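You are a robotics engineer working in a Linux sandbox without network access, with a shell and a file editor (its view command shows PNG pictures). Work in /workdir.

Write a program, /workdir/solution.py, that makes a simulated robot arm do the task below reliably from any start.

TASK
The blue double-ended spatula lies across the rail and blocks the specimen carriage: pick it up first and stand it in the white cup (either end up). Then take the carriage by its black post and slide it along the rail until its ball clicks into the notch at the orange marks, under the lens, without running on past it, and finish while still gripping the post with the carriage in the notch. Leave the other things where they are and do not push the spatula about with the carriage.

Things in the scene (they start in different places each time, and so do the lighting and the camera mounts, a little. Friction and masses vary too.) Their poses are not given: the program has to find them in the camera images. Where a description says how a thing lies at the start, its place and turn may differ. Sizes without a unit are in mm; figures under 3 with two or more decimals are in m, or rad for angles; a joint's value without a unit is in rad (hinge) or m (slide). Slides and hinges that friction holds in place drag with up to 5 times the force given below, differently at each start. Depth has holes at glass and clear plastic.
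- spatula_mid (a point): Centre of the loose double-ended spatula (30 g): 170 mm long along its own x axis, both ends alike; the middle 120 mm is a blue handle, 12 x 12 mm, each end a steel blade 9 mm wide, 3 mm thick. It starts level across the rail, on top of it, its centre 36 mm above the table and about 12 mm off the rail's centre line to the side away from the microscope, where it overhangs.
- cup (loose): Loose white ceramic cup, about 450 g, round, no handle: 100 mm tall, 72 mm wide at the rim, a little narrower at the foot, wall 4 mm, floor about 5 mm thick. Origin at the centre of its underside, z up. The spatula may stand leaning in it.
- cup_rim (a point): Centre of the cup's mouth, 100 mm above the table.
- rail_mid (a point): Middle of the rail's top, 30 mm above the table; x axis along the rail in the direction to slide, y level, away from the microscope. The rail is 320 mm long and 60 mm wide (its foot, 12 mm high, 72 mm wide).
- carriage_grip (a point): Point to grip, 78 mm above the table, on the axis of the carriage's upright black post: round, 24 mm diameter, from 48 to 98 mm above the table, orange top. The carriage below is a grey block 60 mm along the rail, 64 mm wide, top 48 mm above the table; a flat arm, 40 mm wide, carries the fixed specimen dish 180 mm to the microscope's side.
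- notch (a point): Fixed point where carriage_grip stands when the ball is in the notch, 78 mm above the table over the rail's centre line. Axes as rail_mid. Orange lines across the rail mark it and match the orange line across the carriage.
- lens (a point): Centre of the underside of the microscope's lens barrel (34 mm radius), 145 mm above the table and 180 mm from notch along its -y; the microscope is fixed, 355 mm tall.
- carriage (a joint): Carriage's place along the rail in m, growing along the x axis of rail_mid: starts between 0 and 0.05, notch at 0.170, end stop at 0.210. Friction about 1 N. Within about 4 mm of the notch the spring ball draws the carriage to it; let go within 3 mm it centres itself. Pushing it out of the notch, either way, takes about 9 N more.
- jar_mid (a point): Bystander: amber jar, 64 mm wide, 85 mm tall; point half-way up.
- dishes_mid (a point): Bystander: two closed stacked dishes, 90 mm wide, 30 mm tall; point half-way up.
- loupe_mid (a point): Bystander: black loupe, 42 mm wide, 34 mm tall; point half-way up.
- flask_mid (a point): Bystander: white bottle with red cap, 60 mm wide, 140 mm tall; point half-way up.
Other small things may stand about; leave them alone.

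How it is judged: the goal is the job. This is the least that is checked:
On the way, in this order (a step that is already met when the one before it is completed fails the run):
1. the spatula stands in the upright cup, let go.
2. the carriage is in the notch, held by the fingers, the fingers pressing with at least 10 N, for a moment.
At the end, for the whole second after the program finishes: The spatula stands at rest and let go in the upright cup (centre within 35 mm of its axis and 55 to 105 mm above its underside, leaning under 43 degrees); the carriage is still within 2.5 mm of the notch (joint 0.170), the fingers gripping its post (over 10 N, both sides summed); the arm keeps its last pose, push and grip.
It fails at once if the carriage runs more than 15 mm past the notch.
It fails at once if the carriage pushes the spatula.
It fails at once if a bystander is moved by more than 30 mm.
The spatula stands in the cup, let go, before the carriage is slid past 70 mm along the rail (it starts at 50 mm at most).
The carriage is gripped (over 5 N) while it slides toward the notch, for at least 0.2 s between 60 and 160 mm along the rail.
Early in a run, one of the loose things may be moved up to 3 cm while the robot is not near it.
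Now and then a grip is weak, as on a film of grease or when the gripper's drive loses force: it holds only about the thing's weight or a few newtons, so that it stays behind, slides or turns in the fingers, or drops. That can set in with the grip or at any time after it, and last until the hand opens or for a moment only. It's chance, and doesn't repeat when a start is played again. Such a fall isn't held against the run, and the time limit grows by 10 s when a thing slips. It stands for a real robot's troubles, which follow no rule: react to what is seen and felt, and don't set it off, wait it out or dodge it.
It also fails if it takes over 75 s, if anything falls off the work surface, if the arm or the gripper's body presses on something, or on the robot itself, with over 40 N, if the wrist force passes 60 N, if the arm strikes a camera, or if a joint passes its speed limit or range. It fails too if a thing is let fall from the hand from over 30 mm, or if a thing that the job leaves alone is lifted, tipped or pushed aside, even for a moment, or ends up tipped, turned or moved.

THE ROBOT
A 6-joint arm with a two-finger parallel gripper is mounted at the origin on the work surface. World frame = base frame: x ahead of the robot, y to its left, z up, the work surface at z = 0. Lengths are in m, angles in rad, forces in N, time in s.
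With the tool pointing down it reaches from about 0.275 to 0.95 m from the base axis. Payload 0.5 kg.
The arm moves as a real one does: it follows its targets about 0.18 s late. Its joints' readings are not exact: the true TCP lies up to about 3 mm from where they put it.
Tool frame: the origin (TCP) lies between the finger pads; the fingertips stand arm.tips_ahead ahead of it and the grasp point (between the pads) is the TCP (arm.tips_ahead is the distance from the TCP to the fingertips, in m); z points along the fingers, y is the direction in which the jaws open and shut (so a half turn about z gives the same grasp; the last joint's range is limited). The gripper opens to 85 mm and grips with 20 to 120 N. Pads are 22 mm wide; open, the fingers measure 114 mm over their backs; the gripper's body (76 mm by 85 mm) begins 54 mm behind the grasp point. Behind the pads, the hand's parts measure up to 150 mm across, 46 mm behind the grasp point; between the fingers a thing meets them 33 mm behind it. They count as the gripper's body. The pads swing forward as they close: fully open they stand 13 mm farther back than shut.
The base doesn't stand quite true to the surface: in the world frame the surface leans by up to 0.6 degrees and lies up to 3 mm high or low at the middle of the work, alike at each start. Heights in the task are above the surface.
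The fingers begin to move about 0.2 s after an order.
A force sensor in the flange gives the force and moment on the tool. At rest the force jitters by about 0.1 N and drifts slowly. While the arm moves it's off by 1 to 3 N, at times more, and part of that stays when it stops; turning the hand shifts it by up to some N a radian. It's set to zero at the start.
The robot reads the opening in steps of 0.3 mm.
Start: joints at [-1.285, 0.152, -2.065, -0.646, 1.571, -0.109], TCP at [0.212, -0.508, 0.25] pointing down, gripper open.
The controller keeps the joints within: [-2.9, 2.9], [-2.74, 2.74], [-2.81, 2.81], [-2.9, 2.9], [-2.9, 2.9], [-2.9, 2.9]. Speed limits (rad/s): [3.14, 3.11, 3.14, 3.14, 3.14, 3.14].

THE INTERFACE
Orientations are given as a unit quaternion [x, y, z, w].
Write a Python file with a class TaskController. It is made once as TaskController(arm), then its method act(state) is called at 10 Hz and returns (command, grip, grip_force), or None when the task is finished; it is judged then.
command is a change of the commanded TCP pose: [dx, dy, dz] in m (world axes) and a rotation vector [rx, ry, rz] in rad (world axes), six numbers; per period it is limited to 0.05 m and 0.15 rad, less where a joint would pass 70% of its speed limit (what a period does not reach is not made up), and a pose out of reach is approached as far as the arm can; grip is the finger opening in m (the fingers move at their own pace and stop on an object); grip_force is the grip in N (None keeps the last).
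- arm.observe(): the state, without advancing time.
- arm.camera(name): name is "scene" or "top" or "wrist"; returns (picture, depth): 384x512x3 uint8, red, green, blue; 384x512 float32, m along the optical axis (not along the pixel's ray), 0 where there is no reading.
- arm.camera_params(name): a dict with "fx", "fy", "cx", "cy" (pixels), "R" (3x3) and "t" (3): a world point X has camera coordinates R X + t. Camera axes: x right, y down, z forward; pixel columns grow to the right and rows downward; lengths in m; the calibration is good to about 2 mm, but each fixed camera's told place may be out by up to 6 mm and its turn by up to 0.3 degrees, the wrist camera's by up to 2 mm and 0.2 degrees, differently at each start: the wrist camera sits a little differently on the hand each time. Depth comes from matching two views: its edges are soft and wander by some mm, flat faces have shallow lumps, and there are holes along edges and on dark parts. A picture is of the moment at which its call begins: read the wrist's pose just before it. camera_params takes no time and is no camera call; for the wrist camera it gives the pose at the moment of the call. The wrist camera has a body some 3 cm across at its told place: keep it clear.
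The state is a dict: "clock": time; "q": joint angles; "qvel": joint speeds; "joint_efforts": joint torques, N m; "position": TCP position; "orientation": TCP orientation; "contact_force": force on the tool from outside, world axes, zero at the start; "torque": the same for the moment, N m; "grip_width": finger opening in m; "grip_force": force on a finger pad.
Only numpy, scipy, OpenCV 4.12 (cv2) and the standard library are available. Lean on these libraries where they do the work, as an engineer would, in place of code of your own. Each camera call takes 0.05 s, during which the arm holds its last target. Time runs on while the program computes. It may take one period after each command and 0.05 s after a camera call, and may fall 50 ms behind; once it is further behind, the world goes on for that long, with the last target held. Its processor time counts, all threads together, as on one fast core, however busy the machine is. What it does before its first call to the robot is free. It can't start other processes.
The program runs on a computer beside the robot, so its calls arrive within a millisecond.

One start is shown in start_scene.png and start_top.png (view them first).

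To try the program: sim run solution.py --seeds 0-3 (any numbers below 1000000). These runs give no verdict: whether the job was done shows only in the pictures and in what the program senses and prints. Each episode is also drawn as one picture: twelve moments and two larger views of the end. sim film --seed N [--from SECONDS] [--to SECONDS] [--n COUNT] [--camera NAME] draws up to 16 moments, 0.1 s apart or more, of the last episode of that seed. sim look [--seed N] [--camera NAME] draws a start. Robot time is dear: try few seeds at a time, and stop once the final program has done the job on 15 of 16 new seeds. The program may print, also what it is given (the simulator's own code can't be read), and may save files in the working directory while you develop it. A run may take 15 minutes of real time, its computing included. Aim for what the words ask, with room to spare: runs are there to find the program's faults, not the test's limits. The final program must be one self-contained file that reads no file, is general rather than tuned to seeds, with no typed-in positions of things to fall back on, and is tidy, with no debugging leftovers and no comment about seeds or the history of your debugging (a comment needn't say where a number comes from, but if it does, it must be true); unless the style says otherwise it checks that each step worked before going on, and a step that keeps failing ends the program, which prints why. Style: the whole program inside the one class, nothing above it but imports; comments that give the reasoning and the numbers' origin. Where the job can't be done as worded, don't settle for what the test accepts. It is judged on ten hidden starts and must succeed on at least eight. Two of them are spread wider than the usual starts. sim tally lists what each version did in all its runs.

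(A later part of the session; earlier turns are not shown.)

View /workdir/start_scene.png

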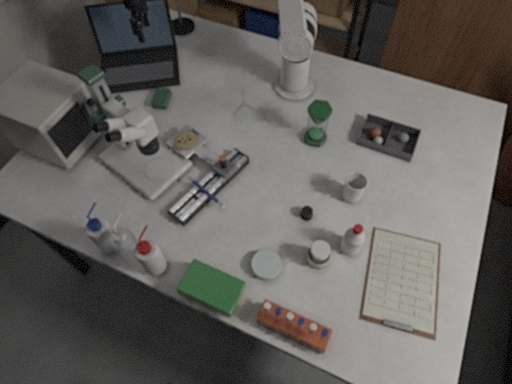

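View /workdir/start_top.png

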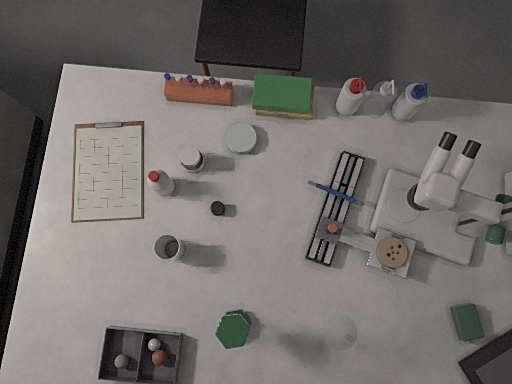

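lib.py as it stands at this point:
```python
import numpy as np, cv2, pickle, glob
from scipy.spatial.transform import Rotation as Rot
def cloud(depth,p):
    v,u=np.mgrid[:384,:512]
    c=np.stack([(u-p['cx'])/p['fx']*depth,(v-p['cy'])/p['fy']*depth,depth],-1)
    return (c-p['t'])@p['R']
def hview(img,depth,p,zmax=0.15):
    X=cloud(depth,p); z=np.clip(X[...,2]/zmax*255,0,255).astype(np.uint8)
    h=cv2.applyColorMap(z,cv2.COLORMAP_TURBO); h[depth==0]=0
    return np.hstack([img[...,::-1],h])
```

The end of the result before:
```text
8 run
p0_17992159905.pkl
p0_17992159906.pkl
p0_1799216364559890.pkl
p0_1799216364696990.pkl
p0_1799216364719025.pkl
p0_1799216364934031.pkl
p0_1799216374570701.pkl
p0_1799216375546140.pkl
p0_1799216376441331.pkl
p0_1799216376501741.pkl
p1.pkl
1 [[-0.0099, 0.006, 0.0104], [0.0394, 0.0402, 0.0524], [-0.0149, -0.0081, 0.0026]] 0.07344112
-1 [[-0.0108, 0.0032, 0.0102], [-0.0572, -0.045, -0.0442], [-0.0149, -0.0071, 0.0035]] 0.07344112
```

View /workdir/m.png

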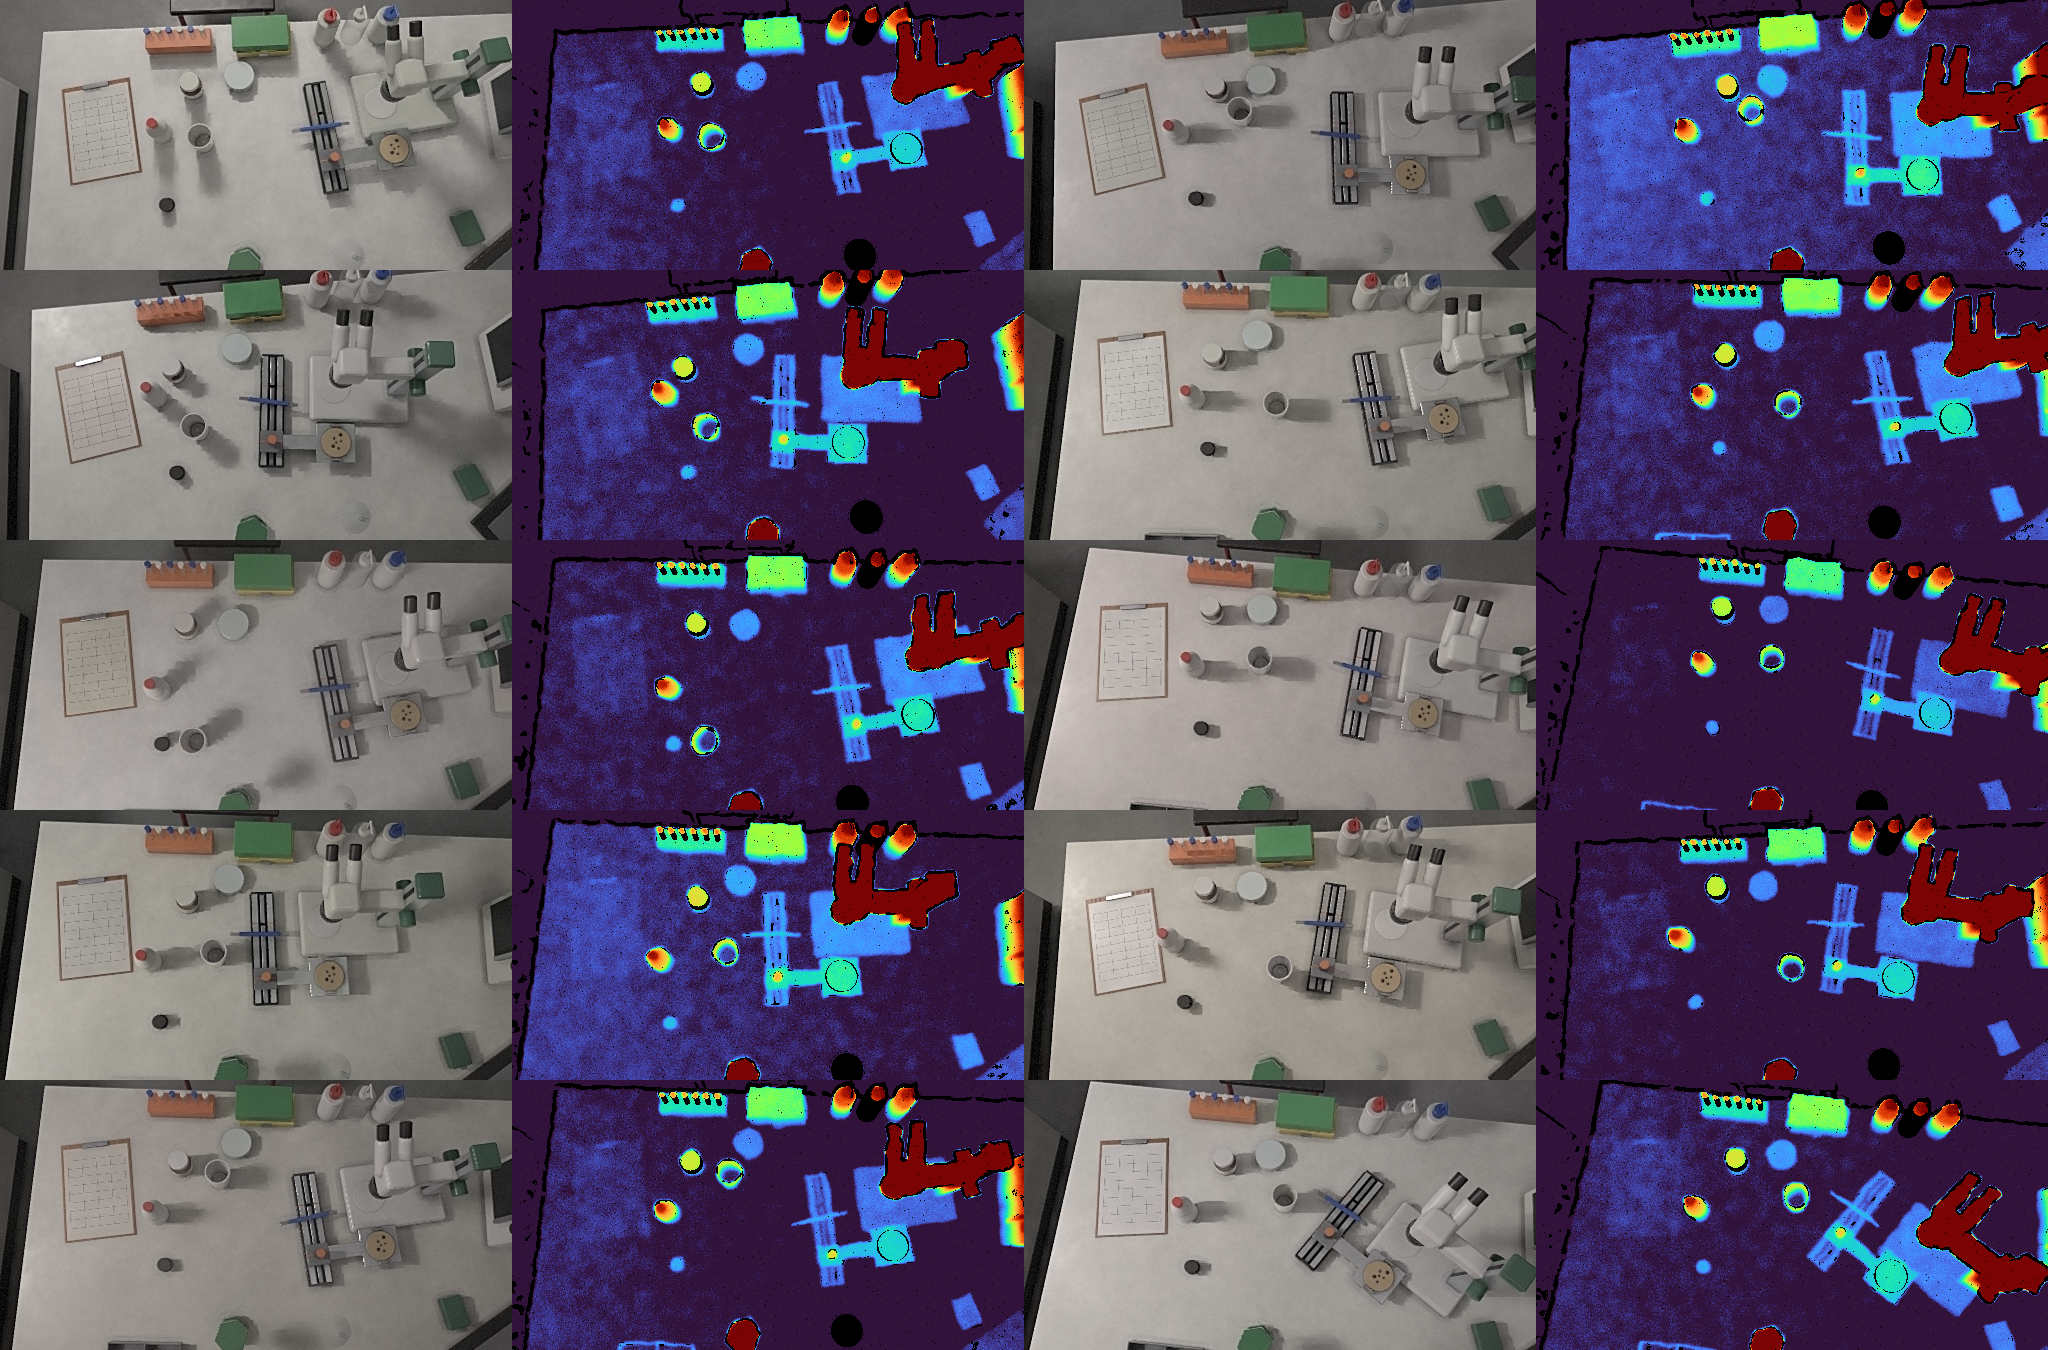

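```bash
cd /workdir; python3 -c "
from lib import *
for f in sorted(glob.glob('data/p0*')):
  d=pickle.load(open(f,'rb'));print(f)
  for cam in ('top','scene'):
    (im,dep),p=d[cam];X=cloud(dep,p)
    hsv=cv2.cvtColor(im,cv2.COLOR_RGB2HSV)
    for nm,lo,hi in (('blue',(100,60,35),(128,255,255)),('or',(3,75,70),(15,255,255))):
        if cam=='scene' and nm=='or':continue
        m=cv2.inRange(hsv,lo,hi)&((dep>0)&(X[...,2]>-.02)&(X[...,2]<.2)).astype(np.uint8)
        n,l,s,c=cv2.connectedComponentsWithStats(m)
        print('  ',cam,nm,[(int(s[i,4]),np.median(X[l==i],0).round(2).tolist(),np.median(hsv[l==i],0).astype(int).tolist()) for i in range(1,n) if s[i,4]>30 and (nm=='blue' or .07<np.median(X[l==i][:,2])<.12)])
" | cut -c1-420
```

```text
data/p0_17992159905.pkl
   top blue [(135, [0.88, -0.25, 0.14], [112, 118, 119]), (194, [0.59, -0.05, 0.03], [113, 95, 110])]
   top or [(65, [0.49, -0.07, 0.09], [9, 94, 159])]
   scene blue [(188, [0.59, -0.06, 0.02], [113, 95, 108]), (155, [0.89, -0.26, 0.13], [112, 124, 112])]
data/p0_17992159906.pkl
   top blue [(133, [0.89, -0.26, 0.15], [114, 117, 73]), (183, [0.56, -0.05, 0.04], [115, 99, 81])]
   top or [(72, [0.44, -0.05, 0.1], [10, 99, 134])]
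   scene blue [(100, [0.55, -0.04, 0.03], [116, 78, 81]), (129, [0.89, -0.25, 0.14], [114, 120, 82])]
data/p0_1799216364559890.pkl
   top blue [(137, [0.88, -0.26, 0.14], [113, 130, 92]), (193, [0.57, 0.09, 0.03], [113, 100, 93])]
   top or [(71, [0.46, 0.1, 0.09], [8, 94, 136])]
   scene blue [(154, [0.57, 0.09, 0.04], [114, 90, 89]), (149, [0.89, -0.26, 0.15], [114, 124, 91])]
data/p0_1799216364696990.pkl
   top blue [(134, [0.89, -0.26, 0.15], [113, 106, 84]), (167, [0.58, -0.11, 0.03], [114, 89, 90])]
   top or [(56, [0.49, -0.13, 0.09], [9, 99, 148])]
   scene blue [(122, [0.58, -0.11, 0.03], [114, 85, 87]), (124, [0.89, -0.25, 0.15], [113, 116, 82])]
data/p0_1799216364719025.pkl
   top blue [(137, [0.88, -0.26, 0.15], [114, 119, 83]), (147, [0.54, -0.09, 0.04], [116, 71, 92])]
   top or [(55, [0.44, -0.12, 0.09], [9, 91, 138])]
   scene blue [(85, [0.55, -0.09, 0.03], [116, 75, 75]), (133, [0.9, -0.26, 0.14], [114, 122, 78])]
data/p0_1799216364934031.pkl
   top blue [(147, [0.88, -0.26, 0.14], [113, 115, 89]), (167, [0.61, -0.09, 0.03], [114, 91, 95])]
   top or [(66, [0.52, -0.09, 0.08], [8, 96, 139])]
   scene blue [(88, [0.61, -0.09, 0.04], [116, 69, 81]), (124, [0.89, -0.25, 0.15], [114, 108, 76])]
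data/p0_1799216374570701.pkl
   top blue [(134, [0.88, -0.26, 0.15], [114, 114, 71]), (176, [0.6, 0.11, 0.04], [113, 101, 80])]
   top or [(63, [0.48, 0.09, 0.1], [10, 99, 137])]
   scene blue [(78, [0.07, -0.74, 0.14], [105, 61, 70]), (95, [0.61, 0.11, 0.03], [113, 71, 90]), (125, [0.9, -0.26, 0.14], [113, 105, 79])]
data/p0_1799216375546140.pkl
   top blue [(139, [0.89, -0.26, 0.14], [114, 109, 98]), (164, [0.64, -0.0, 0.03], [115, 84, 97])]
   top or [(64, [0.51, 0.01, 0.09], [9, 98, 155])]
   scene blue [(171, [0.07, -0.75, 0.17], [106, 62, 65]), (109, [0.63, 0.0, 0.03], [115, 82, 94]), (144, [0.89, -0.25, 0.14], [114, 114, 99])]
data/p0_1799216376441331.pkl
   top blue [(140, [0.88, -0.26, 0.14], [113, 121, 77]), (173, [0.55, -0.03, 0.03], [114, 84, 89])]
   top or [(58, [0.44, -0.06, 0.09], [8, 96, 131])]
   scene blue [(84, [0.55, -0.03, 0.04], [114, 69, 101]), (128, [0.89, -0.25, 0.15], [114, 97, 98])]
data/p0_1799216376501741.pkl
   top blue [(165, [0.89, -0.26, 0.14], [114, 126, 94]), (221, [0.61, -0.03, 0.03], [114, 102, 105])]
   top or [(59, [0.53, 0.01, 0.09], [9, 98, 148])]
   scene blue [(124, [0.61, -0.02, 0.04], [115, 77, 86]), (141, [0.89, -0.25, 0.14], [115, 110, 81])]
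```

```bash
cd /workdir; cat > solution.py <<'E'
from types import SimpleNamespace

import cv2
import numpy as np
from scipy.spatial.transform import Rotation


class TaskController:
    """Stand the spatula in the cup, then slide the carriage into its notch.

    The job is one generator, run(), which yields a command per period. The fixed cameras
    say roughly where things are; the wrist camera measures each one just before it is used.
    Units are m, rad, N and s.

    Hand orientations are written as yaw and tilt, with the jaw axis always level: yaw is the
    heading of the camera's side of the hand, and a positive tilt points the fingers that way.
    """

    class Retry(Exception):
        """A step did not work, but may on another try."""

    class Failure(Exception):
        """The job cannot be finished."""

    PERIOD = 0.1
    UP = np.array([0.0, 0.0, 1.0])

    # Sizes from the task description.
    HANDLE_HALF, SPATULA_HALF, HANDLE_RADIUS = 0.060, 0.085, 0.006
    CUP_HEIGHT, CUP_FLOOR, RIM_RADIUS = 0.100, 0.005, 0.034
    RAIL_TOP, POST_GRIP, POST_TOP, POST_WIDTH = 0.030, 0.078, 0.098, 0.024
    TALLEST = 0.355
    PAD_HALF, FULLY_OPEN = 0.011, 0.085
    JOINT_LIMITS = np.array([2.9, 2.74, 2.81, 2.9, 2.9, 2.9])

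    # Link lengths, fitted to the joint angles and TCP poses that the arm reports.
    SHOULDER, SIDESTEP, UPPER_ARM, FOREARM, WRIST, HAND = 0.2596, 0.06, 0.4367, 0.4096, 0.1536, 0.1944

    # HSV ranges, set well outside the values seen: handle hue 113-116 with saturation 70-120,
    # orange paint hue 8-10 with saturation 85-130. The table and the metal are grey.
    BLUE = ((104, 48, 30), (126, 255, 255))
    ORANGE = ((3, 58, 55), (17, 255, 255))

    SPATULA_SQUEEZE, POST_SQUEEZE = 40.0, 40.0

    def __init__(self, arm):
        self.arm = arm
        self.state = None
        self.position = self.rotation = None       # the commanded TCP pose
        self.opening, self.squeeze = self.FULLY_OPEN, self.SPATULA_SQUEEZE
        self.held = None                           # the spatula in the tool frame, while carried
        self.table = np.zeros(3)                   # z = a x + b y + c, as last seen from the wrist
        self.obstacles = np.zeros((0, 3))
        self.other_blue = []                       # places of blue things that are not the spatula
        self.cup = self.post = self.along = None   # cup's rim, post's top, direction to slide
        self.camera_place = self.camera_axes = None
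        self.script = self.run()

    def act(self, state):
        self.state = state
        try:
            command = next(self.script)
        except StopIteration:
            return None
        except self.Failure as why:
            print(f"Stopped at {state['clock']:.1f} s: {why}")
            return None
        return command, self.opening, self.squeeze

    def run(self):
        self.position, self.rotation = self.measured_pose()
        wrist = self.arm.camera_params("wrist")
        self.camera_place = (-wrist["R"].T @ wrist["t"] - self.position) @ self.rotation
        self.camera_axes = wrist["R"] @ self.rotation
        spatula = yield from self.read_scene()
        # The hand starts among clutter that the top camera cannot see: leave it straight up.
        yield from self.move(np.r_[self.position[:2], self.TALLEST + 0.06], self.rotation)
        yield from self.clear_spatula(spatula)
        yield from self.seat_carriage()

    # ------------------------------------------------------------------ geometry

    @staticmethod
    def unit(vector):
        return vector / np.linalg.norm(vector)

    @staticmethod
    def heading(vector):
        return np.arctan2(vector[1], vector[0])

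    @staticmethod
    def hand(yaw, tilt):
        return Rotation.from_euler("ZYX", [yaw, -tilt, np.pi]).as_matrix()

    @staticmethod
    def thin_out(points, cell):
        """One point per cube of the given size."""
        index = np.floor(points / cell).astype(np.int64) @ np.array([1, 1 << 12, 1 << 24])
        return points[np.unique(index, return_index=True)[1]]

    def table_z(self, point):
        return point[..., :2] @ self.table[:2] + self.table[2]

    def joints(self, position, rotation):
        """Inverse kinematics on the branch the arm starts in; None if out of reach or range."""
        wrist = position - self.HAND * rotation[:, 2]
        radius = np.hypot(wrist[0], wrist[1])
        if radius < 0.2:
            return None
        base = self.heading(wrist) - np.arcsin(self.SIDESTEP / radius)
        pitch, roll, spin = Rotation.from_matrix(
            self.hand(base, 0.0).T @ rotation).as_euler("YXZ") * [-1, 1, 1]
        out = np.sqrt(radius ** 2 - self.SIDESTEP ** 2) - self.WRIST * np.cos(pitch)
        up = wrist[2] - self.SHOULDER + self.WRIST * np.sin(pitch)
        cosine = ((out ** 2 + up ** 2 - self.UPPER_ARM ** 2 - self.FOREARM ** 2)
                  / (2 * self.UPPER_ARM * self.FOREARM))
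        if abs(cosine) > 0.97:
            return None
        bend = np.arccos(cosine)
        lift = np.arctan2(out, up) - np.arctan2(self.FOREARM * np.sin(bend),
                                                self.UPPER_ARM + self.FOREARM * cosine)
        q = np.array([base, lift, -bend, pitch + np.pi / 2 - lift - bend, roll + np.pi / 2, spin])
        # Joint 5 at 0 or pi is a singularity, where small tool motions need fast joints.
        if np.any(np.abs(q) > self.JOINT_LIMITS - 0.15) or abs(roll) > 1.15:
            return None
        return q

    def wrist_angles(self, position, rotation):
        """Euler angles like the wrist's own, so that blending them never winds joint 6 too far."""
        angles = Rotation.from_matrix(self.hand(0.0, 0.0).T @ rotation).as_euler("YXZ")
        q = self.joints(position, rotation)
        if q is not None:
            angles[2] += 2 * np.pi * np.round((q[5] - q[0] - angles[2]) / (2 * np.pi))
        return angles

    def blend(self, start, goal, shares):
        """Poses at the given shares of the straight way between two poses."""
        first, last = self.wrist_angles(*start), self.wrist_angles(*goal)
        turns = Rotation.from_euler("YXZ", first + np.outer(shares, last - first)).as_matrix()
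        return [(start[0] + share * (goal[0] - start[0]), self.hand(0.0, 0.0) @ turn)
                for share, turn in zip(shares, turns)]

    def box_gap(self, points, position, rotation, boxes):
        """Least distance from boxes, given as (centre, half size) in a frame, to points or table."""
        boxes = np.array(boxes)
        centres, halves = boxes[:, 0], boxes[:, 1]
        placed = position + centres @ rotation.T
        gap = np.min(placed[:, 2] - halves @ np.abs(rotation[2]) - self.table_z(placed))
        local = (points - position) @ rotation
        for centre, half in zip(centres, halves):
            outside = np.maximum(np.abs(local - centre) - half, 0.0)
            gap = min(gap, np.sqrt(np.einsum("ij,ij->i", outside, outside).min(initial=1.0)))
        return gap

    def finger_boxes(self, opening):
        """Each finger is 14.5 mm thick (114 mm over the backs at 85 mm open)."""
        half = (self.PAD_HALF, 0.00725, self.arm.tips_ahead)
        return [((0.0, side * (opening / 2 + half[1]), 0.0), half) for side in (-1, 1)]

    def body_gap(self, position, rotation, opening, points):
        """Room around the hand behind its fingers, the camera and the wrist; -1 if out of reach."""
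        q = self.joints(position, rotation)
        if q is None:
            return -1.0
        boxes = [((0, 0, -0.0325), (0.020, opening / 2 + 0.030, 0.0135)),    # finger links
                 ((0, 0, -0.073), (0.020, 0.062 + 0.15 * opening, 0.027)),   # knuckles, 150 mm open
                 ((0, 0, -0.142), (0.038, 0.043, 0.088)),                    # body and last joint
                 (self.camera_place, (0.020, 0.020, 0.020))]
        # The link behind the hand, and joint 4's motor, which sticks out to its right.
        # Their thickness is judged by eye from the top camera.
        link = Rotation.from_euler("ZY", [q[0], q[1] - q[2] + q[3] - np.pi / 2]).as_matrix()
        links = [((-0.06, 0, 0), (0.10, 0.04, 0.04)), ((-self.WRIST, -0.04, 0), (0.045, 0.09, 0.045))]
        return min(self.box_gap(points, position, rotation, boxes),
                   self.box_gap(points, position - self.HAND * rotation[:, 2], link, links))

    def free_gap(self, position, rotation):
        """Room around everything that moves, a carried spatula included."""
        points = self.near(position, 0.4, position[2] - 0.22)
        gap = min(self.body_gap(position, rotation, self.opening, points),
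                  self.box_gap(points, position, rotation, self.finger_boxes(self.opening)))
        if self.held is not None:
            beads = [(self.held.tip - s * self.held.axis, (0.007,) * 3) for s in (0, 0.03, 0.06, 0.09)]
            gap = min(gap, self.box_gap(points, position, rotation, beads))
        return gap

    def near(self, place, radius, above=-1.0):
        offsets = self.obstacles[:, :2] - place[:2]
        return self.obstacles[(np.einsum("ij,ij->i", offsets, offsets) < radius ** 2)
                              & (self.obstacles[:, 2] > above)]

    # ------------------------------------------------------------------ motion

    def measured_pose(self):
        state = self.arm.observe()
        return np.array(state["position"]), Rotation.from_quat(state["orientation"]).as_matrix()

    def step(self, position, rotation):
        """One period towards a pose, watching that a carried spatula is still in the fingers."""
        command = np.r_[position - self.position,
                        Rotation.from_matrix(rotation @ self.rotation.T).as_rotvec()]
        self.position, self.rotation = position, rotation
        yield command
        if self.held is not None and self.state["grip_width"] < 0.002:
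            self.held = None
            raise self.Retry("the spatula slipped out of the fingers")

    def wait(self, seconds):
        for _ in range(round(seconds / self.PERIOD)):
            yield from self.step(self.position, self.rotation)

    def settle(self):
        """Let the arm, which runs 0.18 s late, come to rest."""
        yield from self.wait(0.3)
        for _ in range(6):
            if np.abs(self.state["qvel"]).max() < 0.015:
                break
            yield from self.wait(self.PERIOD)
        # A command the controller cut short is not made up, so the books may need correcting.
        position, rotation = self.measured_pose()
        if (np.linalg.norm(position - self.position) > 0.006
                or Rotation.from_matrix(rotation @ self.rotation.T).magnitude() > 0.02):
            self.position, self.rotation = position, rotation

    def move(self, position, rotation, speed=0.33, guard=None):
        """Straight move with a smooth start and stop. Returns False if it ended on a touch.

        Peak rates are 1.5 times the mean: 0.5 m/s and 1.35 rad/s fit the limits per period.
        guard is the change of force that counts as a touch; use it only without turning,
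        because turning shifts the sensor's zero.
        """
        start, goal = (self.position, self.rotation), (position, rotation)
        turn = np.linalg.norm(self.wrist_angles(*goal) - self.wrist_angles(*start))
        distance = np.linalg.norm(position - self.position)
        seconds = max(distance / speed, turn / 0.9, 1.6 * np.sqrt(distance), 0.2)
        t = np.linspace(0, 1, int(np.ceil(seconds / self.PERIOD)) + 1)[1:]
        rest = np.array(self.state["contact_force"])
        for pose in self.blend(start, goal, t * t * (3 - 2 * t)):
            yield from self.step(*pose)
            if guard and np.linalg.norm(self.state["contact_force"] - rest) > guard:
                back = self.measured_pose()[0] - 0.001 * self.unit(position - start[0])
                yield from self.step(back, self.rotation)
                return False
        return True

    def travel(self, position, rotation):
        """Go to a pose by the lowest way that keeps 25 mm from everything, then come to rest."""
        start, goal = (self.position, self.rotation), (position, rotation)
        needed = min(0.025, self.free_gap(*start) - 0.004, self.free_gap(*goal) - 0.004)
        if self.joints(*goal) is None:
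            raise self.Retry("a pose is out of the arm's reach")
        routes = [[start, goal]]
        for level in min(start[0][2], position[2]) + np.array([0.04, 0.08, 0.12, 0.17, 0.23, 0.3, 0.38]):
            over = [(np.r_[p[:2], max(level, p[2])], r) for p, r in (start, goal)]
            routes.append([start, *over, goal])
        for route in routes:
            legs = [(a, b) for a, b in zip(route, route[1:])
                    if not (np.allclose(a[0], b[0]) and np.allclose(a[1], b[1]))]
            if all(self.free_gap(*pose) >= max(needed, 0.0) for leg in legs
                   for pose in self.blend(*leg, np.linspace(0, 1, 11)[1:-1])):
                break
        else:
            raise self.Retry("there is no clear way for the arm")
        for _, pose in legs:
            yield from self.move(*pose)
        yield from self.settle()

    def set_fingers(self, opening):
        """Order an opening and wait until the fingers, which start 0.2 s late, have stopped."""
        self.opening = opening
        yield from self.wait(0.4)
        for _ in range(15):
            before = self.state["grip_width"]
            yield from self.wait(self.PERIOD)
            if abs(self.state["grip_width"] - before) < 0.0005:
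                break

    # ------------------------------------------------------------------ seeing

    def look(self, name):
        """A picture with a world point and a height above the table for every pixel."""
        pose = self.measured_pose()
        camera = self.arm.camera_params(name)
        picture, depth = self.arm.camera(name)
        rows, columns = np.indices(depth.shape, dtype=np.float32)
        rays = np.dstack([(columns - camera["cx"]) / camera["fx"], (rows - camera["cy"]) / camera["fy"],
                          np.ones_like(rows)]) @ camera["R"]
        eye = -camera["R"].T @ camera["t"]
        points = eye + rays * depth[..., None]
        # Fitting the table in each picture takes out its lean and most of the camera's error.
        sample = points[::6, ::6][(depth[::6, ::6] > 0) & (depth[::6, ::6] < (0.55 if name == "wrist" else 2))]
        design = np.c_[sample[:, :2], np.ones(len(sample))]
        plane = self.table
        for band in (0.008, 0.005, 0.003) if name == "wrist" else (0.02, 0.01, 0.006, 0.004):
            flat = np.abs(sample[:, 2] - design @ plane) < band
            if flat.sum() > 300:
                plane = np.linalg.lstsq(design[flat], sample[flat, 2], rcond=None)[0]
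        height = points[..., 2] - points[..., :2] @ plane[:2] - plane[2]
        if name == "wrist":
            self.table = plane
        else:
            points[..., 2] = height
        return SimpleNamespace(hsv=cv2.cvtColor(picture, cv2.COLOR_RGB2HSV), depth=depth, rays=rays,
                               eye=eye, points=points, height=height, camera=camera, pose=pose,
                               valid=(depth > 0) & (height > -0.02))

    @staticmethod
    def blobs(mask, least):
        """Masks of the connected patches with at least so many pixels."""
        mask = mask.astype(np.uint8)
        joined = cv2.morphologyEx(mask, cv2.MORPH_CLOSE, np.ones((3, 3), np.uint8))
        count, labels, stats, _ = cv2.connectedComponentsWithStats(joined)
        return [(labels == i) & (mask > 0) for i in range(1, count) if stats[i, cv2.CC_STAT_AREA] >= least]

    @staticmethod
    def coloured(view, colour):
        return (cv2.inRange(view.hsv, *colour) > 0) & view.valid

    def fit_handle(self, view, mask):
        """The axis of a blue bar: centre, direction, the ends seen and whether each is a true end."""
        points = view.points[mask]
        keep = np.linalg.norm(points - np.median(points, axis=0), axis=1) < 0.13
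        for band in (0.02, 0.012, 0.009):
            if keep.sum() < 12:
                return None
            centre = points[keep].mean(axis=0)
            axis = np.linalg.eigh(np.cov(points[keep].T))[1][:, 2]
            keep = np.linalg.norm(np.cross(points - centre, axis), axis=1) < band
        if keep.sum() < max(12, 0.6 * len(points)):
            return None
        run = (points[keep] - centre) @ axis
        limits = np.percentile(run, [0.3, 99.7])
        pixels = np.argwhere(mask)[keep]
        at_border = np.minimum(pixels, np.array(mask.shape) - 1 - pixels).min(axis=1) < 5
        whole = [not at_border[np.abs(run - limit) < 0.008].any() for limit in limits]
        # What is seen is the near face, half a thickness in front of the axis.
        sight = centre - view.eye
        centre = centre + self.HANDLE_RADIUS * self.unit(sight - (sight @ axis) * axis)
        ends = centre + np.outer(limits, axis)
        return SimpleNamespace(centre=ends.mean(axis=0), axis=axis, ends=ends, whole=whole,
                               length=limits[1] - limits[0])

    def blue_bars(self, view, least):
        mask = self.coloured(view, self.BLUE) & (view.height < 0.22)
        bars = [self.fit_handle(view, blob) for blob in self.blobs(mask, least)]
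        return [bar for bar in bars if bar is not None and bar.length < 0.145]

    def handle_near(self, view, place):
        """The longest blue bar near a place in a wrist picture, or None."""
        bars = [bar for bar in self.blue_bars(view, 150) if np.linalg.norm((bar.centre - place)[:2]) < 0.1]
        return max(bars, key=lambda bar: bar.length, default=None)

    def post_tops(self, view, least):
        """Centres of the orange patches that have the post's width and height."""
        tops = []
        mask = self.coloured(view, self.ORANGE) & (np.abs(view.height - self.POST_TOP) < 0.03)
        for blob in self.blobs(mask, least):
            level = self.POST_TOP + np.median((view.points[..., 2] - view.height)[blob])
            spots = self.on_level(view, blob, level)
            if np.all(np.abs(np.ptp(spots[:, :2], axis=0) - self.POST_WIDTH) < 0.011):
                tops.append(spots.mean(axis=0))
        return tops

    @staticmethod
    def on_level(view, mask, z):
        """Where the pixels' rays meet a known height: sharper than depth, whose edges wander."""
        rays = view.rays[mask]
        return view.eye + rays * ((z - view.eye[2]) / rays[:, 2:])

    def find_cup(self, view, around=None):
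        """Centre of the cup's rim, or None: a pale ring 100 mm up with nothing level inside it."""
        band = view.valid & (np.abs(view.height - (self.CUP_HEIGHT - 0.005)) < 0.015)
        band &= view.hsv[..., 1] < 60
        if around is not None:
            band &= np.linalg.norm(view.points[..., :2] - around[:2], axis=2) < 0.1
        spots = view.points[band][:, :2]
        if len(spots) < 30:
            return None
        cell, reach = 0.003, 18
        corner = spots.min(axis=0) - reach * cell
        index = np.round((spots - corner) / cell).astype(int)
        grid = np.zeros(index.max(axis=0) + reach + 1, np.float32)
        grid[tuple(index.T)] = 1
        radii = np.hypot(*np.mgrid[-reach:reach + 1, -reach:reach + 1]) * cell
        ring = np.abs(radii - self.RIM_RADIUS) < 0.0045
        hollow, outside = radii < 0.022, np.abs(radii - 0.048) < 0.004
        kernel = ring / ring.sum() - hollow / hollow.sum() - outside / outside.sum()
        score = cv2.filter2D(grid, -1, kernel.astype(np.float32), borderType=cv2.BORDER_CONSTANT)
        if score.max() < 0.2:
            return None
        centre = corner + cell * np.array(np.unravel_index(score.argmax(), score.shape))
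        spots = self.thin_out(view.points[band], 0.002)[:, :2]
        for _ in range(6):
            offsets = spots - centre
            radii = np.linalg.norm(offsets, axis=1)
            rim = np.abs(radii - self.RIM_RADIUS) < 0.007
            centre = centre + np.linalg.lstsq(offsets[rim] / radii[rim, None],
                                              radii[rim] - self.RIM_RADIUS, rcond=None)[0]
        return np.r_[centre, self.table_z(centre) + self.CUP_HEIGHT]

    def place_cup(self, rim):
        """Note where the cup is, and put its known shape in the map in place of noisy points."""
        for centre in (self.cup, rim):
            if centre is not None:
                apart = np.linalg.norm(self.obstacles[:, :2] - centre[:2], axis=1)
                self.obstacles = self.obstacles[apart > 0.05]
        self.cup = rim
        angle, drop = (grid.ravel() for grid in np.mgrid[0:2 * np.pi:40j, 0:0.09:10j])
        self.obstacles = np.r_[self.obstacles, rim + np.c_[0.036 * np.cos(angle), 0.036 * np.sin(angle), -drop]]

    def update_map(self, view, spatula=None):
        """Replace the obstacles that a wrist picture can see by what it shows, less the spatula."""
        # The open fingers are the only things within 0.14 m of the camera.
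        fingers = cv2.dilate(((view.depth > 0) & (view.depth < 0.14)).astype(np.uint8), np.ones((15, 15)))
        usable = view.valid & (fingers == 0)
        camera = view.camera
        local = self.obstacles @ camera["R"].T + camera["t"]
        ahead = np.maximum(local[:, 2], 0.01)
        row = np.round(local[:, 1] / ahead * camera["fy"] + camera["cy"]).astype(int)
        column = np.round(local[:, 0] / ahead * camera["fx"] + camera["cx"]).astype(int)
        seen = (row >= 0) & (row < usable.shape[0]) & (column >= 0) & (column < usable.shape[1])
        pixel = row[seen], column[seen]
        seen[seen] = usable[pixel] & (ahead[seen] < view.depth[pixel] + 0.025)
        fresh = view.points[::2, ::2][(usable & (view.height > 0.007))[::2, ::2]]
        points = np.r_[self.obstacles[~seen], self.thin_out(fresh, 0.004)]
        if spatula is not None:
            # Its soft depth edges trail down to the table, so drop all that its outline covers.
            across = self.unit(np.cross(spatula.axis, spatula.centre - view.eye))
            offsets = points - spatula.centre
            points = points[(np.abs(offsets @ across) > 0.012) | (np.abs(offsets @ spatula.axis) > 0.1)
                            | (offsets @ np.cross(spatula.axis, across) < -0.015)]
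        self.obstacles = points

    def read_scene(self):
        """Find the spatula, the post and the cup with the fixed cameras, and map the obstacles."""
        for _ in range(3):
            views = [self.look("top"), self.look("scene")]
            bars = [self.blue_bars(view, 20) for view in views]
            # The spatula is the long blue bar at the rail's height that lies closest to the post.
            pairs = [(bar, top) for view, seen in zip(views, bars) for top in self.post_tops(view, 15)
                     for bar in seen if bar.length > 0.07 and bar.centre[2] < 0.06
                     and np.linalg.norm(bar.centre - top) < 0.22]
            cups = [cup for cup in map(self.find_cup, views) if cup is not None]
            if pairs and cups:
                break
            yield from self.wait(0.2)
        else:
            raise self.Failure("cannot see the " + ("cup" if pairs else "spatula and the carriage's post"))
        spatula, self.post = pairs[0]
        self.along = self.unit((spatula.centre - self.post) * [1, 1, 0])
        self.along = self.unit((spatula.centre - 0.012 * np.cross(self.UP, self.along) - self.post) * [1, 1, 0])
        for view in views:
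            places = [np.median(view.points[blob], axis=0)
                      for blob in self.blobs(self.coloured(view, self.BLUE), 8)]
            self.other_blue += [place for place in places if np.linalg.norm(place - spatula.centre) > 0.08]

        top = views[0]
        solid = top.points[top.valid & (top.height > 0.012) & (top.height < self.TALLEST + 0.015)]
        # Glassware leaves wide holes in the depth; count it as 150 mm tall.
        glass = cv2.morphologyEx((top.depth == 0).astype(np.uint8), cv2.MORPH_OPEN, np.ones((9, 9))) > 0
        points = np.concatenate([solid] + [self.on_level(top, glass, z) for z in (0.05, 0.1, 0.15)])
        self.obstacles = self.thin_out(points[np.hypot(points[:, 0], points[:, 1]) > 0.15], 0.008)
        self.place_cup(cups[0])
        return spatula

    def view_from_above(self, place, yaw, height):
        """A wrist picture looking straight down on a place, from the given height if there is room."""
        self.opening = self.FULLY_OPEN
        tilt = -np.arctan2(self.camera_axes[2, 0], self.camera_axes[2, 2])
        for rise in (0.0, 0.06, 0.12, 0.2):
            for turn in (0.0, np.pi / 2, -np.pi / 2, np.pi):
                rotation = self.hand(yaw + turn, tilt)
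                position = np.r_[place[:2], height + rise] - rotation @ self.camera_place
                if self.free_gap(position, rotation) > 0.03:
                    yield from self.travel(position, rotation)
                    return self.look("wrist")
        raise self.Retry("there is no room for a close look")

    # ------------------------------------------------------------------ the spatula

    def clear_spatula(self, rough):
        for attempt in range(6):
            try:
                if attempt:
                    rough = yield from self.search_spatula()
                spatula = yield from self.measure_spatula(rough)
                if self.stands_in_cup(spatula):
                    return
                yield from self.pick_up(spatula)
                yield from self.stand_in_cup()
                return
            except self.Retry as why:
                print(f"{self.state['clock']:.1f} s: {why}")
                if self.held is not None:
                    raise self.Failure(f"{why}, and the spatula cannot be put down")
        raise self.Failure("could not stand the spatula in the cup")

    def search_spatula(self):
        """Find a lost spatula: the blue thing that lies where there was none at the start."""
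        yield from self.move(self.position + 0.06 * self.UP, self.rotation)
        for turn in (0.0, 0.45, -0.45):
            if turn:
                # The arm may be hiding it: draw back, and to one side.
                side = self.heading(self.cup) + turn
                aside = np.array([0.35 * np.cos(side), 0.35 * np.sin(side), self.TALLEST])
                yield from self.travel(aside, self.hand(side - np.pi / 2, 0.0))
            yield from self.wait(0.5)
            bars = [bar for name in ("top", "scene") for bar in self.blue_bars(self.look(name), 12)
                    if all(np.linalg.norm(bar.centre - other) > 0.03 for other in self.other_blue)
                    and bar.length > 0.025]
            if bars:
                return max(bars, key=lambda bar: bar.length)
        raise self.Failure("the spatula is nowhere to be seen")

    def measure_spatula(self, rough):
        """Look down on the spatula and on the ground that the hand will need beside it."""
        for _ in range(3):
            # Face the microscope's side, so that the hand leans away from it.
            axis = rough.axis * np.sign(rough.axis @ np.cross(self.along, self.UP))
            view = yield from self.view_from_above(rough.centre - 0.035 * axis, self.heading(axis), 0.38)
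            spatula = self.handle_near(view, rough.centre)
            if spatula is None:
                raise self.Retry("the spatula is not where it was seen")
            self.update_map(view, spatula)
            cup = self.find_cup(view, self.cup)
            if cup is not None:
                self.place_cup(cup)
            if all(spatula.whole) or self.stands_in_cup(spatula):
                return spatula
            rough = spatula
        raise self.Retry("the spatula cannot be seen whole")

    def stands_in_cup(self, spatula):
        """Steep, passing through the rim, and with its handle's top no higher than when it stands."""
        if spatula is None or abs(spatula.axis[2]) < np.cos(np.radians(42)):
            return False
        crossing = spatula.centre + spatula.axis * (self.cup[2] - spatula.centre[2]) / spatula.axis[2]
        return (np.linalg.norm(crossing - self.cup) < self.RIM_RADIUS + 0.004
                and 0.0 < spatula.ends[:, 2].max() - self.cup[2] < 0.065)

    def plan_grasp(self, spatula):
        """The best way to take the handle near one end, with the camera facing the other end.

        Held 40 mm from its middle, it reaches the cup's floor with the fingers still above the
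        rim. With the fingers slanted 50 degrees to it, the quarter turn that stands it up is
        shared evenly between the two sides of vertical, and the hand stays high at both. Squarer
        and shallower grips serve when the cup, the rail or the table is in the way.
        """
        points = self.near(spatula.centre, 0.35)
        close = self.near(spatula.centre, 0.11)
        best, best_score = None, -np.inf
        for axis in (spatula.axis, -spatula.axis):
            above = self.unit(self.UP - axis[2] * axis)
            for slant in np.radians([50, 58, 66, 74, 82, 90]):
                rotation = self.hand(self.heading(axis), np.arccos(-axis[2]) - slant)
                sine, cosine = np.sin(slant), np.cos(slant)
                for bite, opening in ((0.015, 0.036), (0.004, 0.036), (0.004, 0.024)):
                    # The pad's lowest corner goes `bite` below the axis. `middle` is how far on
                    # from that corner the middle of the axis's path across the pad lies.
                    middle = (min((2 * self.PAD_HALF - bite * cosine) / sine, bite * np.tan(slant))
                              - bite * cosine / sine) / 2
                    corner = spatula.centre - (0.040 + middle) * axis - bite * above
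                    position = corner - rotation @ [-self.PAD_HALF, 0.0, self.arm.tips_ahead]
                    # A shallow grip stops just short of whatever the handle lies on.
                    shallow = bite < self.HANDLE_RADIUS
                    lifted = position + 0.006 * shallow * above
                    if self.box_gap(close, lifted, rotation, self.finger_boxes(opening)) < 0.003:
                        continue
                    gap = min(self.body_gap(position + offset, rotation, opening, points)
                              for offset in (0.0, -0.06 * rotation[:, 2], 0.04 * self.UP))
                    if gap > 0.004:
                        spin = abs(self.joints(position, rotation)[5] - self.state["q"][5])
                        score = min(gap, 0.02) - 0.012 * slant - 0.005 * shallow - 0.0007 * spin
                        if score > best_score:
                            best_score = score
                            best = SimpleNamespace(position=position, rotation=rotation, opening=opening,
                                                   axis=axis, shallow=shallow)
                    break
        if best is None:
            raise self.Retry("there is no room to grasp the spatula")
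        return best

    def pick_up(self, spatula):
        grasp = self.plan_grasp(spatula)
        rotation, ahead = grasp.rotation, grasp.rotation[:, 2]
        self.opening, self.squeeze = grasp.opening, self.SPATULA_SQUEEZE
        yield from self.travel(grasp.position - 0.06 * ahead, rotation)
        again = self.handle_near(self.look("wrist"), spatula.centre)
        if again is None or np.linalg.norm(np.cross(spatula.centre - again.centre, again.axis)) > 0.008:
            raise self.Retry("the spatula has moved")

        # The arm is stiff and late, so the stretch where the tips may touch down is taken slowly.
        reached = yield from self.move(grasp.position - 0.012 * ahead, rotation, 0.06, guard=8.0)
        if reached:
            yield from self.wait(0.2)
            yield from self.move(grasp.position, rotation, 0.012 if grasp.shallow else 0.03, guard=4.0)
            yield from self.wait(0.1)
            yield from self.set_fingers(0.0)
        down = self.position
        trouble = "the fingers did not close on the handle"
        if reached and abs(self.state["grip_width"] - 2 * self.HANDLE_RADIUS) < 0.005:
            # Try the grip over a short lift, from which the spatula can still be laid back.
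            yield from self.move(down + 0.025 * self.UP, rotation, 0.08)
            yield from self.settle()
            held = self.see_held()
            tip = (spatula.centre + self.SPATULA_HALF * grasp.axis - down) @ rotation
            if held is not None and np.linalg.norm(held.tip - tip) < 0.015 and self.state["grip_force"] > 8:
                self.held = held
                return
            trouble = "the grip on the spatula is weak"
            yield from self.move(down + 0.002 * self.UP, rotation, 0.03, guard=6.0)
            yield from self.wait(0.2)
        yield from self.set_fingers(grasp.opening)
        yield from self.move(self.position - 0.05 * ahead, rotation, 0.1)
        raise self.Retry(trouble)

    def see_held(self):
        """The spatula's far tip and its direction in the tool frame, or None if not seen there."""
        view = self.look("wrist")
        position, rotation = view.pose
        mask = self.coloured(view, self.BLUE)
        local = (view.points[mask] - position) @ rotation
        mask[mask] = (np.linalg.norm(local, axis=1) < 0.16) & (np.abs(local[:, 1]) < 0.025)
        bar = self.fit_handle(view, mask) if mask.sum() > 150 else None
        if bar is None or bar.length < 0.04:
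            return None
        ends = (bar.ends - position) @ rotation
        near, far = np.argsort(np.linalg.norm(ends, axis=1))
        axis = self.unit(ends[far] - ends[near])
        if bar.whole[far]:
            tip = ends[far] + (self.SPATULA_HALF - self.HANDLE_HALF) * axis
        else:
            tip = ends[near] + (self.SPATULA_HALF + self.HANDLE_HALF) * axis
        return SimpleNamespace(tip=tip, axis=axis)

    def check_held(self):
        """Measure the spatula in the fingers afresh. True if it has slid or turned."""
        held = self.see_held()
        if held is None:
            if self.state["grip_width"] < 0.002:
                self.held = None
                raise self.Retry("the spatula slipped out of the fingers")
            return False
        slipped = np.linalg.norm(held.tip - self.held.tip) > 0.012
        self.held = held
        return slipped

    def standing_position(self, rotation):
        """TCP position with the tip 5 mm over the cup's floor, and tip and rim crossing centred."""
        axis = rotation @ self.held.axis
        depth = self.CUP_HEIGHT - self.CUP_FLOOR - 0.005
        tip = self.cup + np.r_[axis[:2] / -axis[2] * depth / 2, -depth]
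        return tip - rotation @ self.held.tip

    def plan_release(self, leans):
        """Yaw and tilt of the hand that stand the spatula in the cup with the most room."""
        slant = np.arctan2(self.held.axis[0], self.held.axis[2])
        points = self.near(self.cup, 0.45, 0.03)
        others = points[np.linalg.norm(points[:, :2] - self.cup[:2], axis=1) > 0.04]
        best, best_score = None, -np.inf
        for lean in leans:
            tilt = np.sign(slant) * lean - slant
            for yaw in np.arange(0, 2 * np.pi, np.pi / 8):
                rotation = self.hand(yaw, tilt)
                position = self.standing_position(rotation)
                gap = self.body_gap(position, rotation, 0.04, points)
                high = self.joints(position + 0.15 * self.UP, rotation)
                if gap > 0.004 and high is not None:
                    room = self.body_gap(position - 0.03 * rotation[:, 2], rotation, 0.04, others)
                    score = (min(gap, 0.015) + 0.5 * min(room, 0.05) + 0.02 * lean
                             - 0.003 * np.abs(high - self.state["q"])[3:].sum())
                    if score > best_score:
                        best, best_score = (yaw, tilt), score
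        if best is None:
            raise self.Retry("there is no room for the hand over the cup")
        return best

    def measure_cup(self, yaw, tilt):
        """With the spatula in hand, stop short of the cup where the camera sees all of its rim."""
        rotation = self.hand(yaw, max(tilt, -0.65))
        sight = rotation @ self.camera_axes.T @ self.unit(np.array([0.0, -0.17, 1.0]))
        for _ in range(3):
            for distance in np.arange(0.24, 0.5, 0.02):
                position = self.cup - distance * sight - rotation @ self.camera_place
                if self.free_gap(position, rotation) > 0.03:
                    break
            yield from self.travel(position, rotation)
            cup = self.find_cup(self.look("wrist"), self.cup)
            if cup is None:
                cup = next((cup for name in ("top", "scene")
                            if (cup := self.find_cup(self.look(name))) is not None), self.cup)
                self.place_cup(cup)
                continue
            self.place_cup(cup)
            return
        raise self.Retry("the cup cannot be found")

    def stand_in_cup(self):
        # Leaning 14 degrees away from the hand, it keeps 14 mm from the wall, and when let go
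        # it tips onto the rim rather than into the fingers. Once it has slipped it may be
        # hanging freely, and is then put in upright.
        leans = np.radians([14, 0])
        yield from self.measure_cup(*self.plan_release(leans))
        for _ in range(5):
            if self.check_held():
                print(f"{self.state['clock']:.1f} s: the spatula has shifted in the fingers")
                leans = [0.0]
            rotation = self.rotation
            if len(leans) > 1 or (rotation @ self.held.axis)[2] > -np.cos(np.radians(15)):
                rotation = self.hand(*self.plan_release(leans))
            yield from self.travel(self.standing_position(rotation) + 0.115 * self.UP, rotation)
            before = self.held
            if not self.check_held():
                break
            self.held = before
        else:
            raise self.Retry("the spatula keeps shifting in the fingers")

        down = self.standing_position(rotation)
        if (yield from self.move(down + 0.02 * self.UP, rotation, 0.09, guard=6.0)):
            yield from self.wait(0.2)
            yield from self.move(down, rotation, 0.03, guard=3.5)
        yield from self.settle()
        self.held = None
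        yield from self.set_fingers(0.04)
        yield from self.move(self.position - 0.075 * rotation[:, 2] + 0.01 * self.UP, rotation, 0.12)
        self.opening = self.FULLY_OPEN
        yield from self.settle()
        spatula = self.handle_near(self.look("wrist"), self.cup)
        if not self.stands_in_cup(spatula):
            raise self.Retry("the spatula is not seen standing in the cup")

    # ------------------------------------------------------------------ the carriage

    def find_marks(self, view):
        """The point on the rail's top midway between the two orange marks, or None."""
        mask = self.coloured(view, self.ORANGE) & (np.abs(view.height - self.RAIL_TOP) < 0.008)
        spots = self.on_level(view, mask, self.table_z(self.post) + self.RAIL_TOP)
        across = np.cross(self.UP, self.along)
        ahead, aside = (spots - self.post) @ self.along, (spots - self.post) @ across
        keep = (ahead > 0.04) & (ahead < 0.2) & (np.abs(aside) < 0.07)
        if keep.sum() < 20:
            return None
        keep &= np.abs(ahead - np.median(ahead[keep])) < 0.012
        spots, aside = spots[keep], aside[keep]
        low, high = np.percentile(aside, [1, 99])
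        if not 0.05 < high - low < 0.072:
            return None
        left = aside > (low + high) / 2
        middle = (spots[left].mean(axis=0) + spots[~left].mean(axis=0)) / 2
        return middle + ((low + high) / 2 - (middle - self.post) @ across) * across

    def seat_carriage(self):
        # The spatula now stands 175 mm tall somewhere in the cup.
        self.obstacles = np.r_[self.obstacles, self.near(self.cup, 0.04, 0.08) + 0.075 * self.UP]
        yaw = self.heading(self.along) - np.pi / 2
        view = yield from self.view_from_above(self.post + 0.06 * self.along, yaw, 0.36)
        self.post = self.post_tops(view, 150)[0]
        notch = self.find_marks(view)
        self.along = self.unit((notch - self.post) * [1, 1, 0])
        print(self.post, notch, np.linalg.norm((notch - self.post)[:2]))
        rotation = self.hand(self.heading(self.along) - np.pi / 2, 0.0)
        grip = self.post - 0.02 * self.UP
        self.opening = 0.05
        yield from self.travel(grip + 0.06 * self.UP, rotation)
        yield from self.move(grip, rotation, 0.07, guard=8)
        yield from self.settle()
        yield from self.set_fingers(0.0)
        self.look("wrist")
        end = np.r_[notch[:2], grip[2]]
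        yield from self.move(end - 0.06 * self.along, rotation, 0.06)
        yield from self.settle()
        self.look("wrist")
        yield from self.move(end - 0.012 * self.along, rotation, 0.06)
        yield from self.settle()
        for _ in range(36):
            yield from self.step(self.position + 0.0005 * self.along, rotation)
        yield from self.settle()
        self.look("wrist")
        for _ in range(12):
            yield from self.step(self.position - 0.0005 * self.along, rotation)
        yield from self.settle()
        self.look("wrist")
        self.debug_end = end
E
cat > wrap.py <<'E'

_Base=TaskController
import pickle,os,time,traceback
class TaskController(_Base):
    def __init__(s,arm):
        super().__init__(arm); s.log=[]; s.shots=[]; s.tag='%d'%(time.time()*1e3%1e9)
        cam=arm.camera; outer=s
        class A:
            tips_ahead=arm.tips_ahead
            observe=staticmethod(arm.observe); camera_params=staticmethod(arm.camera_params)
            @staticmethod
            def camera(n):
                st=arm.observe();p=arm.camera_params(n);im=cam(n);outer.shots.append((n,im,p,st));return im
        s.arm=A
    def t(s): return '%.1f'%s.arm.observe()['clock']
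    def act(s,st):
        try: r=super().act(st)
        except Exception: traceback.print_exc(); print(traceback.format_exc()); r=None
        s.log.append((st,s.position,s.opening))
        if r is None:
            print('end',s.t(),s.tag)
            pickle.dump((s.log,s.shots,dict(along=s.along,end=getattr(s,'debug_end',None),cup=s.cup,obs=s.obstacles)),open('/workdir/data/r_%s.pkl'%s.tag,'wb'))
        return r
    def plan_grasp(s,sp):
        g=super().plan_grasp(sp)
        print(s.t(),'grasp: c',sp.centre.round(3),'len %.3f'%sp.length,'slant %.0f'%np.degrees(np.arccos(g.axis@g.rotation[:,2])),'axis',g.axis.round(2),'shallow',g.shallow,g.opening,'gap %.3f'%s.body_gap(g.position,g.rotation,g.opening,s.obstacles))
        return g
    def see_held(s):
        h=super().see_held()
        print(s.t(),'held',None if h is None else (h.tip.round(3),round(np.degrees(np.arctan2(h.axis[0],h.axis[2])),1)),'w %.4f f %.1f'%(s.state['grip_width'],s.state['grip_force']))
        return h
    def place_cup(s,c):
        print(s.t(),'cup',c.round(3)); super().place_cup(c)
    def plan_release(s,*a):
        r=super().plan_release(*a); print(s.t(),'release',np.degrees(r).round()); return r
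    def stands_in_cup(s,sp):
        r=super().stands_in_cup(sp)
        if sp is not None and abs(sp.axis[2])>.5: print(s.t(),'stands',r,'lean %.0f'%np.degrees(np.arccos(abs(sp.axis[2]))),'top %.3f'%(sp.ends[:,2].max()-s.cup[2]),'cross %.3f'%np.linalg.norm(sp.centre+sp.axis*(s.cup[2]-sp.centre[2])/sp.axis[2]-s.cup))
        return r
    def move(s,*a,**k):
        r=yield from super().move(*a,**k)
        if not r: print(s.t(),'TOUCH',(a[0]-s.position).round(4))
        return r
E
cat > off.py <<'E'
from lib import *
import time
from solution import TaskController as T
class Arm:
    tips_ahead=0.019
    def __init__(s,d): s.d=d
    def observe(s): return s.d['st']
    def camera(s,n): return s.d[n][0]
    def camera_params(s,n): return s.d[n][1]
if __name__=='__main__':
  log,sh=pickle.load(open('data/p1.pkl','rb'))
  c=T(Arm(None))
  print(max(np.abs(c.joints(s['position'],Rot.from_quat(s['orientation']).as_matrix())-s['q']).max() for s in log))
  print([ (c.wrist_angles(s['position'],Rot.from_quat(s['orientation']).as_matrix()).round(2),s['q'].round(2)) for s in log[::40]])
  for f in sorted(glob.glob('data/p0*')):
    d=pickle.load(open(f,'rb'));c=T(Arm(d));t=time.time()
    c.act(d['st'])
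    print(round(time.time()-t,2),c.post.round(3),np.degrees(c.heading(c.along)).round(1),c.cup.round(3),c.find_cup(c.look('scene')),c.post_tops(c.look('scene'),15),len(c.obstacles),len(c.other_blue),[round(b.length,3) for b in c.blue_bars(c.look('top'),20)])
E
python3 off.py
```

```text
0.00039190670801869665
[(array([-0.  ,  0.  ,  1.18]), array([-1.29,  0.15, -2.07, -0.65,  1.57, -0.11])), (array([-0.  ,  0.  ,  1.55]), array([-0.15, -0.08, -1.84, -0.19,  1.57,  1.4 ])), (array([ 0.  , -0.7 ,  1.57]), array([ 0.15,  0.61, -2.01, -0.92,  0.88,  1.76])), (array([-0.13,  0.58,  1.34]), array([ 0.21,  0.34, -1.83, -0.61,  2.17,  1.58])), (array([-0.18, -0.11, -1.09]), array([ 0.01,  0.34, -1.86, -0.46,  1.47, -1.08]))]
0.34 [ 0.488 -0.068  0.098] 5.3 [0.563 0.299 0.1  ] [0.56649836 0.29170826 0.1       ] [array([ 0.50854764, -0.06882493,  0.098     ]), array([0.59592437, 0.41338263, 0.098     ]), array([0.88299193, 0.28235749, 0.098     ])] 10382 8 [np.float64(0.116)]
0.2 [ 0.444 -0.044  0.098] -6.3 [0.651 0.236 0.1  ] [0.64283988 0.24033521 0.1       ] [array([ 0.44590657, -0.03347884,  0.098     ])] 10280 5 [np.float64(0.124), np.float64(0.116)]
0.21 [0.457 0.1   0.098] -8.9 [ 0.887 -0.263  0.1  ] [0.5149592  0.30135186 0.1       ] [array([0.46278326, 0.09574746, 0.098     ])] 10348 9 [np.float64(0.115)]
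0.21 [ 0.489 -0.129  0.098] 4.6 [0.546 0.164 0.1  ] [0.54910066 0.17048888 0.1       ] [array([ 0.50107189, -0.1249926 ,  0.098     ])] 10016 6 [np.float64(0.116)]
0.26 [ 0.436 -0.113  0.098] 7.5 [ 0.89  -0.263  0.1  ] [0.38934701 0.29293842 0.1       ] [array([ 0.45112725, -0.10971822,  0.098     ]), array([0.88391418, 0.34513787, 0.098     ]), array([0.8880844 , 0.40475282, 0.098     ])] 10061 5 [np.float64(0.111)]
0.23 [ 0.514 -0.089  0.098] -8.5 [0.606 0.206 0.1  ] [0.60634035 0.20977082 0.1       ] [array([ 0.52382442, -0.08491031,  0.098     ])] 10131 5 [np.float64(0.117)]
0.19 [0.475 0.091 0.098] 2.1 [ 0.889 -0.266  0.1  ] [0.54413879 0.2356894  0.1       ] [array([0.48838254, 0.09466415, 0.098     ]), array([0.50283275, 0.41580939, 0.098     ]), array([0.88988648, 0.40350118, 0.098     ])] 10623 6 [np.float64(0.094), np.float64(0.055), np.float64(0.117)]
0.25 [0.507 0.013 0.098] -10.5 [ 0.901 -0.091  0.1  ] [0.49552975 0.14270915 0.1       ] [array([0.51047963, 0.02154101, 0.098     ])] 10592 6 [np.float64(0.114)]
0.25 [ 0.437 -0.055  0.098] 6.0 [0.66  0.237 0.1  ] [0.6668738  0.24015882 0.1       ] [array([ 0.45000489, -0.0476933 ,  0.098     ])] 10946 6 [np.float64(0.117)]
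0.21 [0.523 0.013 0.098] -31.5 [0.613 0.141 0.1  ] [0.61117898 0.14687546 0.1       ] [array([0.52766966, 0.01746446, 0.098     ]), array([0.88262521, 0.34303766, 0.098     ])] 10181 8 [np.float64(0.097), np.float64(0.118)]
```

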